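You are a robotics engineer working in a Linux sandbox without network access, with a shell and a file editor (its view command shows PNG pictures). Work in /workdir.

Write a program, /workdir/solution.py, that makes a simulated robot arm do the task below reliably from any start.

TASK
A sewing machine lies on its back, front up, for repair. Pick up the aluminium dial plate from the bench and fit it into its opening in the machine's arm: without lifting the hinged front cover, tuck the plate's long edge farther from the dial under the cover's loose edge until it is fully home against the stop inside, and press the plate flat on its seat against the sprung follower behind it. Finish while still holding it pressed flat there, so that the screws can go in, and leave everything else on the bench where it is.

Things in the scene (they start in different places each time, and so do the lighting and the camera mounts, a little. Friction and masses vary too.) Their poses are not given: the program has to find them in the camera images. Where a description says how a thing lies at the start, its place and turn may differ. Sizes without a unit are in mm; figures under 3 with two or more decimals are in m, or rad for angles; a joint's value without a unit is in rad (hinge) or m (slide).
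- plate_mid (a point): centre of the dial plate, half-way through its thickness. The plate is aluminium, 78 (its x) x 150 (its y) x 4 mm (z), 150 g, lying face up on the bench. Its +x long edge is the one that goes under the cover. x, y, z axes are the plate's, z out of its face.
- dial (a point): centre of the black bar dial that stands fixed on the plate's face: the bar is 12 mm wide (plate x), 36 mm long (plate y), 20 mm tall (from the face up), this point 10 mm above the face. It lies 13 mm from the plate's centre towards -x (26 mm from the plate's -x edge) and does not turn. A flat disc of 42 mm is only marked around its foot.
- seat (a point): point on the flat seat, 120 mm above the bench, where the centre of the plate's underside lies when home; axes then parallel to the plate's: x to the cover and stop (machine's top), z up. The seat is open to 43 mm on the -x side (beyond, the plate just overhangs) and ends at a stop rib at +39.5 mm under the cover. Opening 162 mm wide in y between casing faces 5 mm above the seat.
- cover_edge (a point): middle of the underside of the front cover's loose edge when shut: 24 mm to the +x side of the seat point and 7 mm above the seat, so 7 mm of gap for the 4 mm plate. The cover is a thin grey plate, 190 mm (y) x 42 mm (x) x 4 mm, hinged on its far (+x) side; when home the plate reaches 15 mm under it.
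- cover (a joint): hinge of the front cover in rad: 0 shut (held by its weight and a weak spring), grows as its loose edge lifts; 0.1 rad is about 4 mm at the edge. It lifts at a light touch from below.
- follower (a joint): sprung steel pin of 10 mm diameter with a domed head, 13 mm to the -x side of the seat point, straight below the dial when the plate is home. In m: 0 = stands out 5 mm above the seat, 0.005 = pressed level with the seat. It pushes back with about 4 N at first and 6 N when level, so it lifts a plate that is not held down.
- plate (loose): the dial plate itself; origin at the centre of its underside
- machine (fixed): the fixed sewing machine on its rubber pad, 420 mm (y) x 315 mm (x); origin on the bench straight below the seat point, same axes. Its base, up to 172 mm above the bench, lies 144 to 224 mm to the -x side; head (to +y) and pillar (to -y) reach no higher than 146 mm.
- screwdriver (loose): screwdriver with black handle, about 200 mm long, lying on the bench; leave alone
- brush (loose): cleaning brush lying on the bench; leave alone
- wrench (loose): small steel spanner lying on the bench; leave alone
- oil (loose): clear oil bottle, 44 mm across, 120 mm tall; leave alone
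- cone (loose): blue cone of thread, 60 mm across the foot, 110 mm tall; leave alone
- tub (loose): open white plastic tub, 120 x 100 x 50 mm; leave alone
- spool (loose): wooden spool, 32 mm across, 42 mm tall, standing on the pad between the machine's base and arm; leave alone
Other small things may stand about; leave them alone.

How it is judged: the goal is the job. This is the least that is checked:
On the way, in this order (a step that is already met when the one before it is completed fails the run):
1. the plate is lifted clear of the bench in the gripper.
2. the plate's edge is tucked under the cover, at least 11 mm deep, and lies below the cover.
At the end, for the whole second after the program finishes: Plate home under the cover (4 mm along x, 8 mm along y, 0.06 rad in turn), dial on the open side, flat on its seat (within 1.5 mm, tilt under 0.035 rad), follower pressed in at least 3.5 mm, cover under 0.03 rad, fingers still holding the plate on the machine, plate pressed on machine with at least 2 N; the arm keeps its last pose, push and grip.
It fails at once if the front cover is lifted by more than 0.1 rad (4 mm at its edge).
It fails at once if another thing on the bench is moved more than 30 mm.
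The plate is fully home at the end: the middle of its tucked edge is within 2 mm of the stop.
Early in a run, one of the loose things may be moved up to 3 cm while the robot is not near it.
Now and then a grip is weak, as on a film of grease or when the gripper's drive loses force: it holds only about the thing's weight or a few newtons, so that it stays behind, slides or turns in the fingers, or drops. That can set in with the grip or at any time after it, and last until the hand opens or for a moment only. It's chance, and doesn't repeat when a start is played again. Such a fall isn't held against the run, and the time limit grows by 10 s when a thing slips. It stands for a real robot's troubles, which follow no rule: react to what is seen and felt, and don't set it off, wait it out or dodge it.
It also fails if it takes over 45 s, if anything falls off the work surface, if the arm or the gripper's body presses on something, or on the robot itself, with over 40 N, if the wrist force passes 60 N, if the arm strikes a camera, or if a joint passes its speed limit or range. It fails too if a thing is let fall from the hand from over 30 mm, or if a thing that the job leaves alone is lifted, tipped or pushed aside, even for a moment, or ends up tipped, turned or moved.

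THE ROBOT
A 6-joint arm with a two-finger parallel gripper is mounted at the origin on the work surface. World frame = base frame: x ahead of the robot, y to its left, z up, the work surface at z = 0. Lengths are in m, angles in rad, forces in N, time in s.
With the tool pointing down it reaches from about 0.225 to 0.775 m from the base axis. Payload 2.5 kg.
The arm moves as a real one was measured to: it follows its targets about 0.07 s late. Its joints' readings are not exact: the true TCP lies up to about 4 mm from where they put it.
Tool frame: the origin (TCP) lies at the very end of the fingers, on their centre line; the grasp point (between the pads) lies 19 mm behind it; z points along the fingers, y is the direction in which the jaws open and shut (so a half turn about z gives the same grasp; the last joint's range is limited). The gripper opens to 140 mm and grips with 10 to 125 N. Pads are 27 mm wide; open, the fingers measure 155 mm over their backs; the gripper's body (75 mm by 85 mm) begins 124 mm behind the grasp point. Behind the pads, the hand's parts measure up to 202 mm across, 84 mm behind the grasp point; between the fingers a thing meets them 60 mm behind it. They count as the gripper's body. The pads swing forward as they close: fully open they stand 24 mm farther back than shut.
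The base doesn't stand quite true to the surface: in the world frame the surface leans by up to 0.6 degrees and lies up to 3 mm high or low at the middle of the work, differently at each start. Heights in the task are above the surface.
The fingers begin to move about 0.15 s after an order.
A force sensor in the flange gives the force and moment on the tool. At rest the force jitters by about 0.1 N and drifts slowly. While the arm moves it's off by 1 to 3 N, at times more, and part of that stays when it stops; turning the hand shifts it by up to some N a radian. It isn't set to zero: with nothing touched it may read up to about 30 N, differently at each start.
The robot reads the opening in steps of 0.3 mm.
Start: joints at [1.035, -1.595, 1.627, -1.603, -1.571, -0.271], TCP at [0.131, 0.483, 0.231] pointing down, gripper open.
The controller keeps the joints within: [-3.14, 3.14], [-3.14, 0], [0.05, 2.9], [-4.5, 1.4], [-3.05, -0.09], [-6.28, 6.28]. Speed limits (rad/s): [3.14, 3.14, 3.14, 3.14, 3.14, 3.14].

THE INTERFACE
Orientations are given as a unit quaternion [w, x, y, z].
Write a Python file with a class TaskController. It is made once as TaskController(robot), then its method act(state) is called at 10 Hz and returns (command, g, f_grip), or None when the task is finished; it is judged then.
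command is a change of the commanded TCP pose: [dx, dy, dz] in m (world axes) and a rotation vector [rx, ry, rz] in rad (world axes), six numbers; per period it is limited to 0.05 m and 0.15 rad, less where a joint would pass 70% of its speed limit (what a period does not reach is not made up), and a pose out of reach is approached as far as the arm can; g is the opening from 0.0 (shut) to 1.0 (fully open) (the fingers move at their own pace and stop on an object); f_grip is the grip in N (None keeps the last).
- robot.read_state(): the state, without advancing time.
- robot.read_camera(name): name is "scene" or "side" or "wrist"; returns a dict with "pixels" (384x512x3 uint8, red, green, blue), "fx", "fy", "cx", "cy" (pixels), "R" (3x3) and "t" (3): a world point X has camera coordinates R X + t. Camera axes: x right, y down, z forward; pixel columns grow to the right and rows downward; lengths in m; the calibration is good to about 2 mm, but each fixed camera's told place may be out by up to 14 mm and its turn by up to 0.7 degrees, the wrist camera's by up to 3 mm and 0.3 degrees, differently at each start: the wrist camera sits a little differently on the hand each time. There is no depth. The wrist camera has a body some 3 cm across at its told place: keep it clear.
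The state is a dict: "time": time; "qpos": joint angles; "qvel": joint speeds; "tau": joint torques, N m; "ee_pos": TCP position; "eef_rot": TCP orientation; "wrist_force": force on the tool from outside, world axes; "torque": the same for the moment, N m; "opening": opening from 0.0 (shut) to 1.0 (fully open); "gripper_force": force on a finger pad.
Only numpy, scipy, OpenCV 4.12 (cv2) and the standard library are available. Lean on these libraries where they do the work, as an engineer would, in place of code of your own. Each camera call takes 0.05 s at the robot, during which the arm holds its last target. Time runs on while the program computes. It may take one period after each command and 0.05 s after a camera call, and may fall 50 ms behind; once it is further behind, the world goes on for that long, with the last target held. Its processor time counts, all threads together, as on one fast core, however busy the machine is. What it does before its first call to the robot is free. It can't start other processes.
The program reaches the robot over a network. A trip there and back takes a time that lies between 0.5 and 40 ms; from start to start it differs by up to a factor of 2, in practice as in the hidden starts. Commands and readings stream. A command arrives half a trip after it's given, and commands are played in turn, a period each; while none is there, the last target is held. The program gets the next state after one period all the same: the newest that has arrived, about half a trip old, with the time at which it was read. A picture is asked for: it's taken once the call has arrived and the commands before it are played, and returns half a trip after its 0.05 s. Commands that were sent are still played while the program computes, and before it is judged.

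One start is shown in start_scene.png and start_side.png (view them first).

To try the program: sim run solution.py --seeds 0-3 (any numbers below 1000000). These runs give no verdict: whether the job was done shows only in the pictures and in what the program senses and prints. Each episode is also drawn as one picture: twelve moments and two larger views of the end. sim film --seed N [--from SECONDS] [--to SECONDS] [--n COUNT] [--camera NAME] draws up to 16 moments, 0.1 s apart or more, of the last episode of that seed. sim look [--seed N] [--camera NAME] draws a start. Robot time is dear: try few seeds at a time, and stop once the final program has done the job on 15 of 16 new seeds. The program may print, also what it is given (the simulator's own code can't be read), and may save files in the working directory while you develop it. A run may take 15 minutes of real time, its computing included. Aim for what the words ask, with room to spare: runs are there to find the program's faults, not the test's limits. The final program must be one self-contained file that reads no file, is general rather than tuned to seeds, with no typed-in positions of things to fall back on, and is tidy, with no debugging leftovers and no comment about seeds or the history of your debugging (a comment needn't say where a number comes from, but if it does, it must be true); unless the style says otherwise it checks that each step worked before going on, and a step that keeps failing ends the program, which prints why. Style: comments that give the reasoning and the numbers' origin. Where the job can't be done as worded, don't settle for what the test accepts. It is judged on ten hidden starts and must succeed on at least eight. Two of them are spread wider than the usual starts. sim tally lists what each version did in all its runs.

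View /workdir/start_scene.png

View /workdir/start_side.png

```bash
cd /workdir; ls -la; sim --help; sim run --help; sim look --help; sim film --help; nproc; python3 -c "import cv2,scipy,numpy;print(cv2.__version__,scipy.__version__,numpy.__version__)"
```

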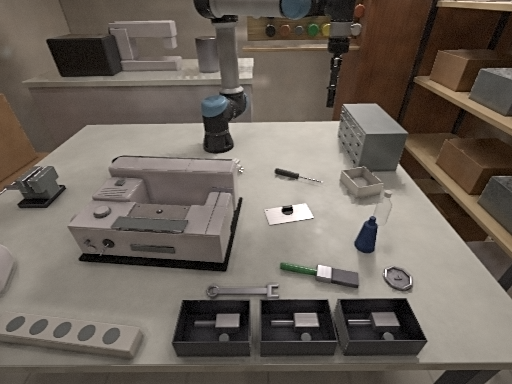

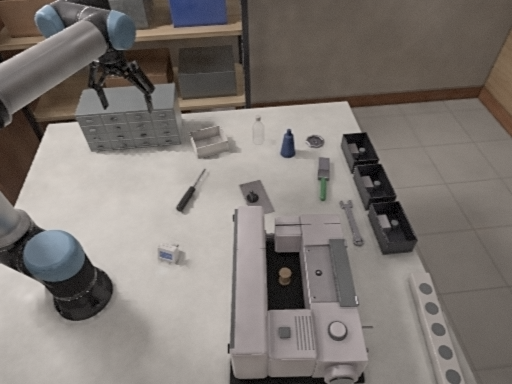

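```text
total 532
drwxr-xr-x  3 agent agent   4096 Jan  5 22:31 .
drwxr-xr-x 23 root  root    4096 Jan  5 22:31 ..
drwxr-xr-x  2 agent agent   4096 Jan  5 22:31 pics
-rw-r--r--  1 agent agent 275474 Jan  1  1970 start_scene.png
-rw-r--r--  1 agent agent 252090 Jan  1  1970 start_side.png
usage: sim [-h] {run,look,film,tally} ...

positional arguments:
  {run,look,film,tally}

options:
  -h, --help            show this help message and exit
usage: sim run [-h] [--seeds SEEDS] [--film] program

positional arguments:
  program

options:
  -h, --help     show this help message and exit
  --seeds SEEDS
  --film
usage: sim look [-h] [--seed SEED] [--camera CAMERA]

options:
  -h, --help       show this help message and exit
  --seed SEED
  --camera CAMERA
usage: sim film [-h] [--seed SEED] [--from START] [--to STOP] [--n N]
                [--camera CAMERA]

options:
  -h, --help       show this help message and exit
  --seed SEED
  --from START
  --to STOP
  --n N
  --camera CAMERA
4
4.12.0 1.16.1 2.3.5
```

```bash
cd /workdir; for s in 0 1 2 3 4 5; do sim look --seed $s; done; sim look --seed 0 --camera wrist; ls pics; sim tally
```

```text
picture: /workdir/pics/look_1.png
picture: /workdir/pics/look_2.png
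picture: /workdir/pics/look_3.png
picture: /workdir/pics/look_4.png
picture: /workdir/pics/look_5.png
picture: /workdir/pics/look_6.png
picture: /workdir/pics/look_7.png
look_1.png
look_2.png
look_3.png
look_4.png
look_5.png
look_6.png
look_7.png
no runs yet
```

```bash
cd /workdir; for s in 0 1 2 3 4 5; do sim look --seed $s --camera side; done; python3 -c "
import cv2,numpy as np
im=[cv2.imread(f'pics/look_{i}.png') for i in range(1,14)]
print([i.shape for i in im])
cv2.imwrite('m1.png',np.vstack([np.hstack(im[0:3]),np.hstack(im[3:6])]))
cv2.imwrite('m2.png',np.vstack([np.hstack(im[7:10]),np.hstack(im[10:13])]))
"
```

View /workdir/m1.png

View /workdir/m2.png

View /workdir/pics/look_7.png

```text
picture: /workdir/pics/look_8.png
picture: /workdir/pics/look_9.png
picture: /workdir/pics/look_10.png
picture: /workdir/pics/look_11.png
picture: /workdir/pics/look_12.png
picture: /workdir/pics/look_13.png
[(384, 512, 3), (384, 512, 3), (384, 512, 3), (384, 512, 3), (384, 512, 3), (384, 512, 3), (384, 512, 3), (384, 512, 3), (384, 512, 3), (384, 512, 3), (384, 512, 3), (384, 512, 3), (384, 512, 3)]
```

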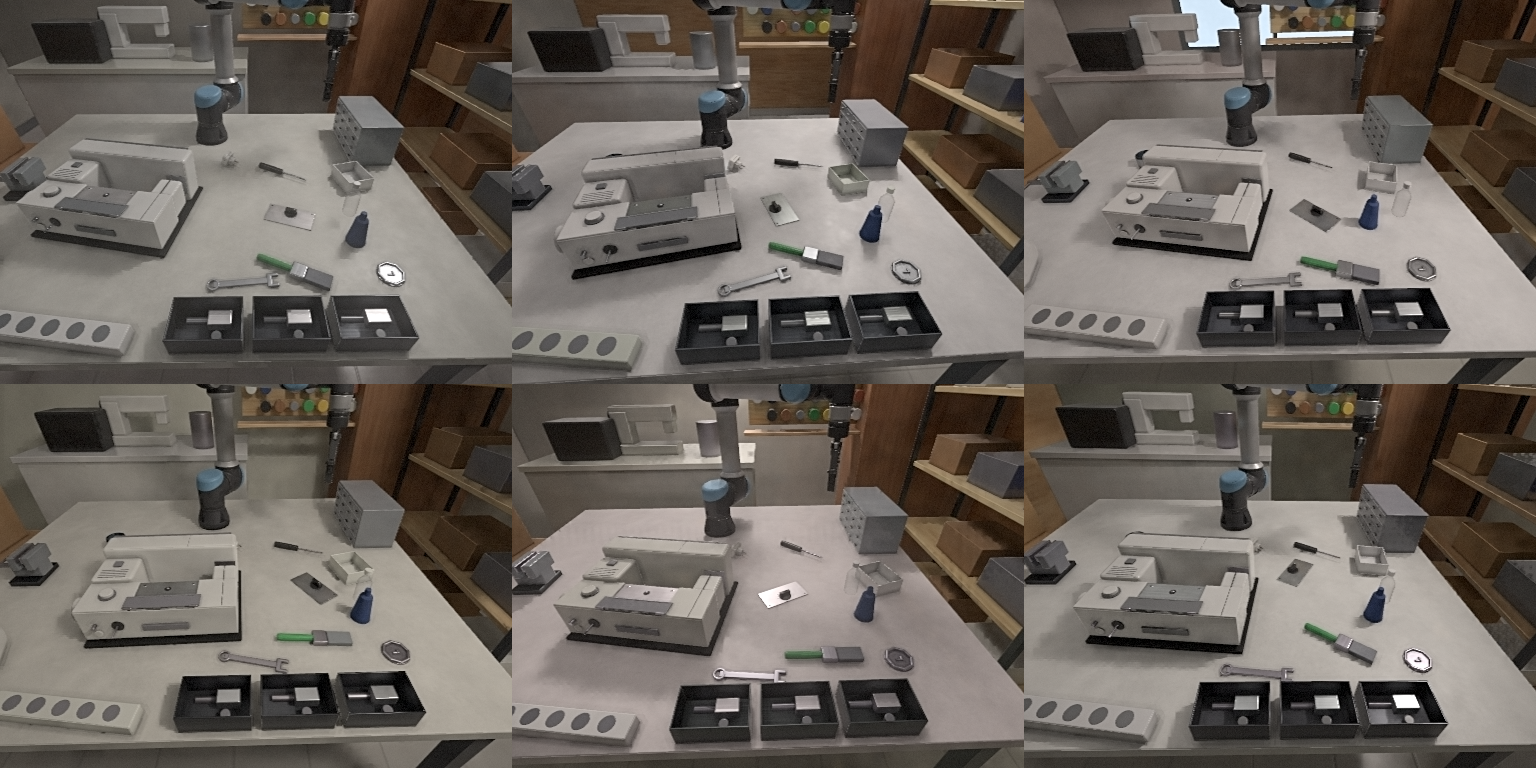

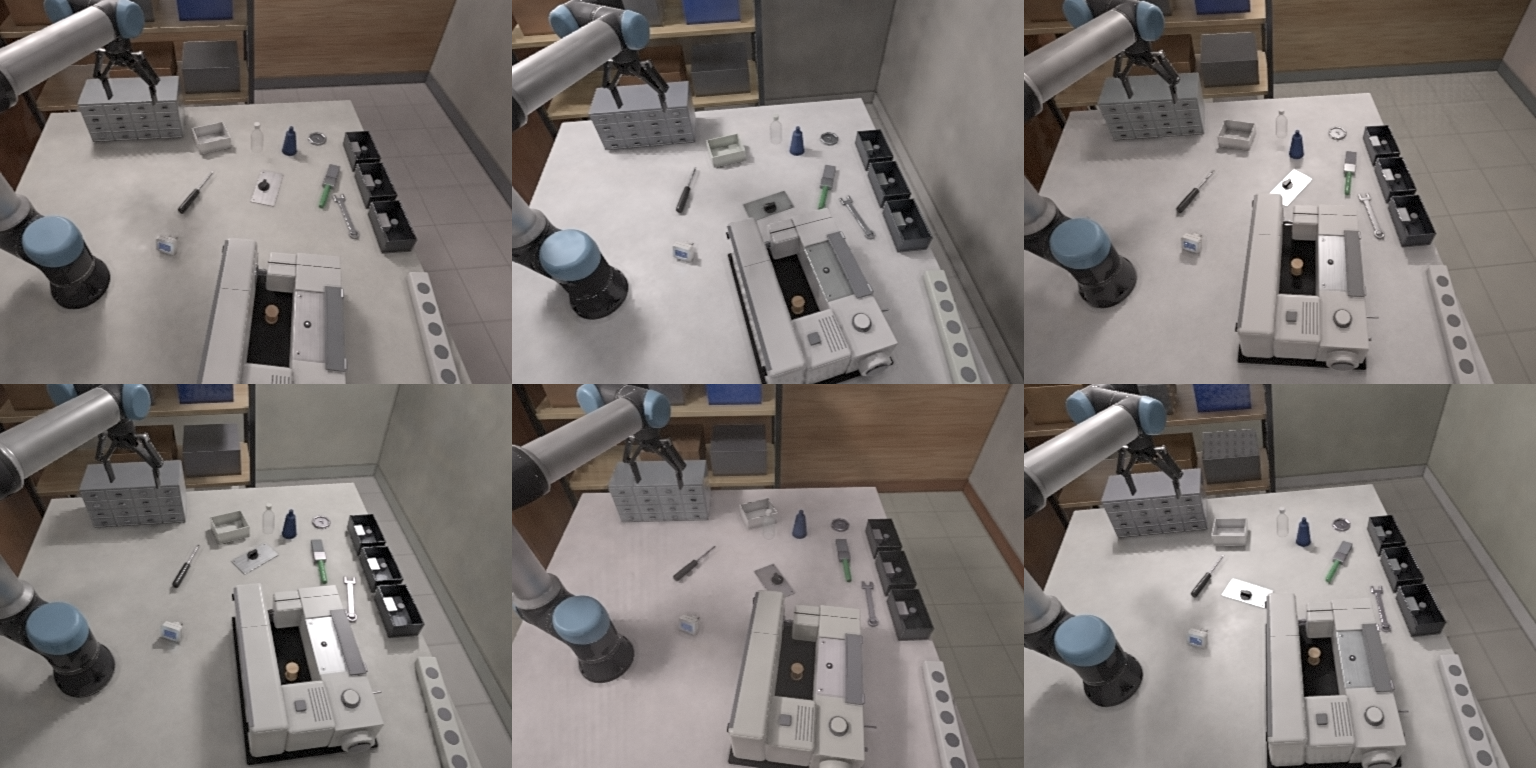

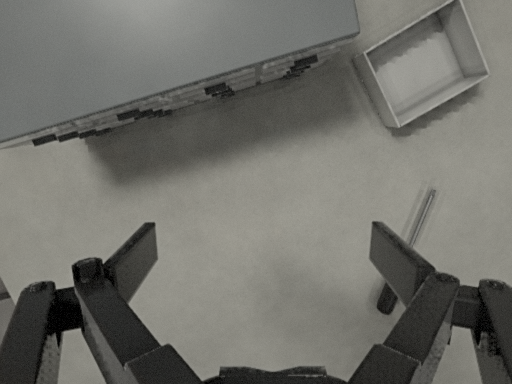

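```bash
cd /workdir; mkdir -p data; cat > probe0.py <<'E'
import numpy as np, pickle, time
from scipy.spatial.transform import Rotation as Rot
np.set_printoptions(precision=4,suppress=True)
class TaskController:
    def __init__(s,robot): s.r=robot
    def act(s,st):
        print(st)
        c={n:s.r.read_camera(n) for n in ('scene','side','wrist')}
        for n,k in c.items():
            print(n,{a:k[a] for a in k if a!='pixels'}, -np.array(k['R']).T@k['t'])
        q=st['eef_rot'];R=Rot.from_quat([*q[1:],q[0]]).as_matrix()
        k=c['wrist'];print(R);print(R.T@np.array(k['R']).T, R.T@(-np.array(k['R']).T@k['t']-st['ee_pos']))
        pickle.dump((st,c),open('/workdir/data/p0.pkl','wb'))
        return None
E
sim run probe0.py --seeds 0; ls data
```

```text
seed 0: ran (1.53 s)
  peaks (forces smoothed over 0.04 s; joint_speed as a share of its limit): {'wrist_N': 0.04, 'joint_speed': 0.0}
  printed:
    {'time': 0.0, 'qpos': array([ 1.0347, -1.5945,  1.6272, -1.6035, -1.5708, -0.2713]), 'qvel': array([ 0.0004, -0.0001, -0.0006, -0.0008, -0.0009, -0.0003]), 'tau': array([  0.0071, -22.8908, -23.7055,  -2.6394,  -0.0081,   0.0018]), 'ee_pos': array([0.1309, 0.4826, 0.2312]), 'eef_rot': array([ 0.    ,  0.7943,  0.6076, -0.    ]), 'wrist_force': array([ 2.9014,  5.4391, -9.1017]), 'torque': array([ 0.1387, -0.1736, -0.059 ]), 'gripper_force': 0.0, 'opening': 0.99935}
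    scene {'fx': 269.31283034255375, 'fy': 269.31283034255375, 'cx': 256.8106944324344, 'cy': 185.4484466625295, 'R': array([[ 0.0185,  0.9997,  0.0167],
           [ 0.6013,  0.0022, -0.799 ],
           [-0.7988,  0.0248, -0.601 ]]), 't': array([-0.219 , -0.212 ,  1.2963])} [1.167  0.1872 0.6134]
    side {'fx': 381.63077140545164, 'fy': 381.63077140545164, 'cx': 259.102208065634, 'cy': 194.45997708790551, 'R': array([[ 0.9961, -0.0885, -0.0015],
           [-0.0664, -0.7361, -0.6736],
           [ 0.0585,  0.6711, -0.7391]]), 't': array([-0.48  ,  0.2447,  1.0476])} [ 0.433  -0.5654  0.9384]
    wrist {'fx': 323.42756333333483, 'fy': 323.42756333333483, 'cx': 257.38595445855117, 'cy': 191.26886386589126, 'R': array([[ 0.9653, -0.2611, -0.0003],
           [-0.2532, -0.9364,  0.2429],
           [-0.0637, -0.2344, -0.97  ]]), 't': array([0.0019, 0.4536, 0.583 ])} [0.1502 0.5619 0.4553]
    [[ 0.2617  0.9651 -0.    ]
     [ 0.9651 -0.2617 -0.    ]
     [-0.      0.     -1.    ]]
    [[ 0.0006 -0.97   -0.2429]
     [ 1.      0.0006 -0.0002]
     [ 0.0003 -0.2429  0.97  ]] [ 0.0816 -0.002  -0.2241]
1 run
p0.pkl
```

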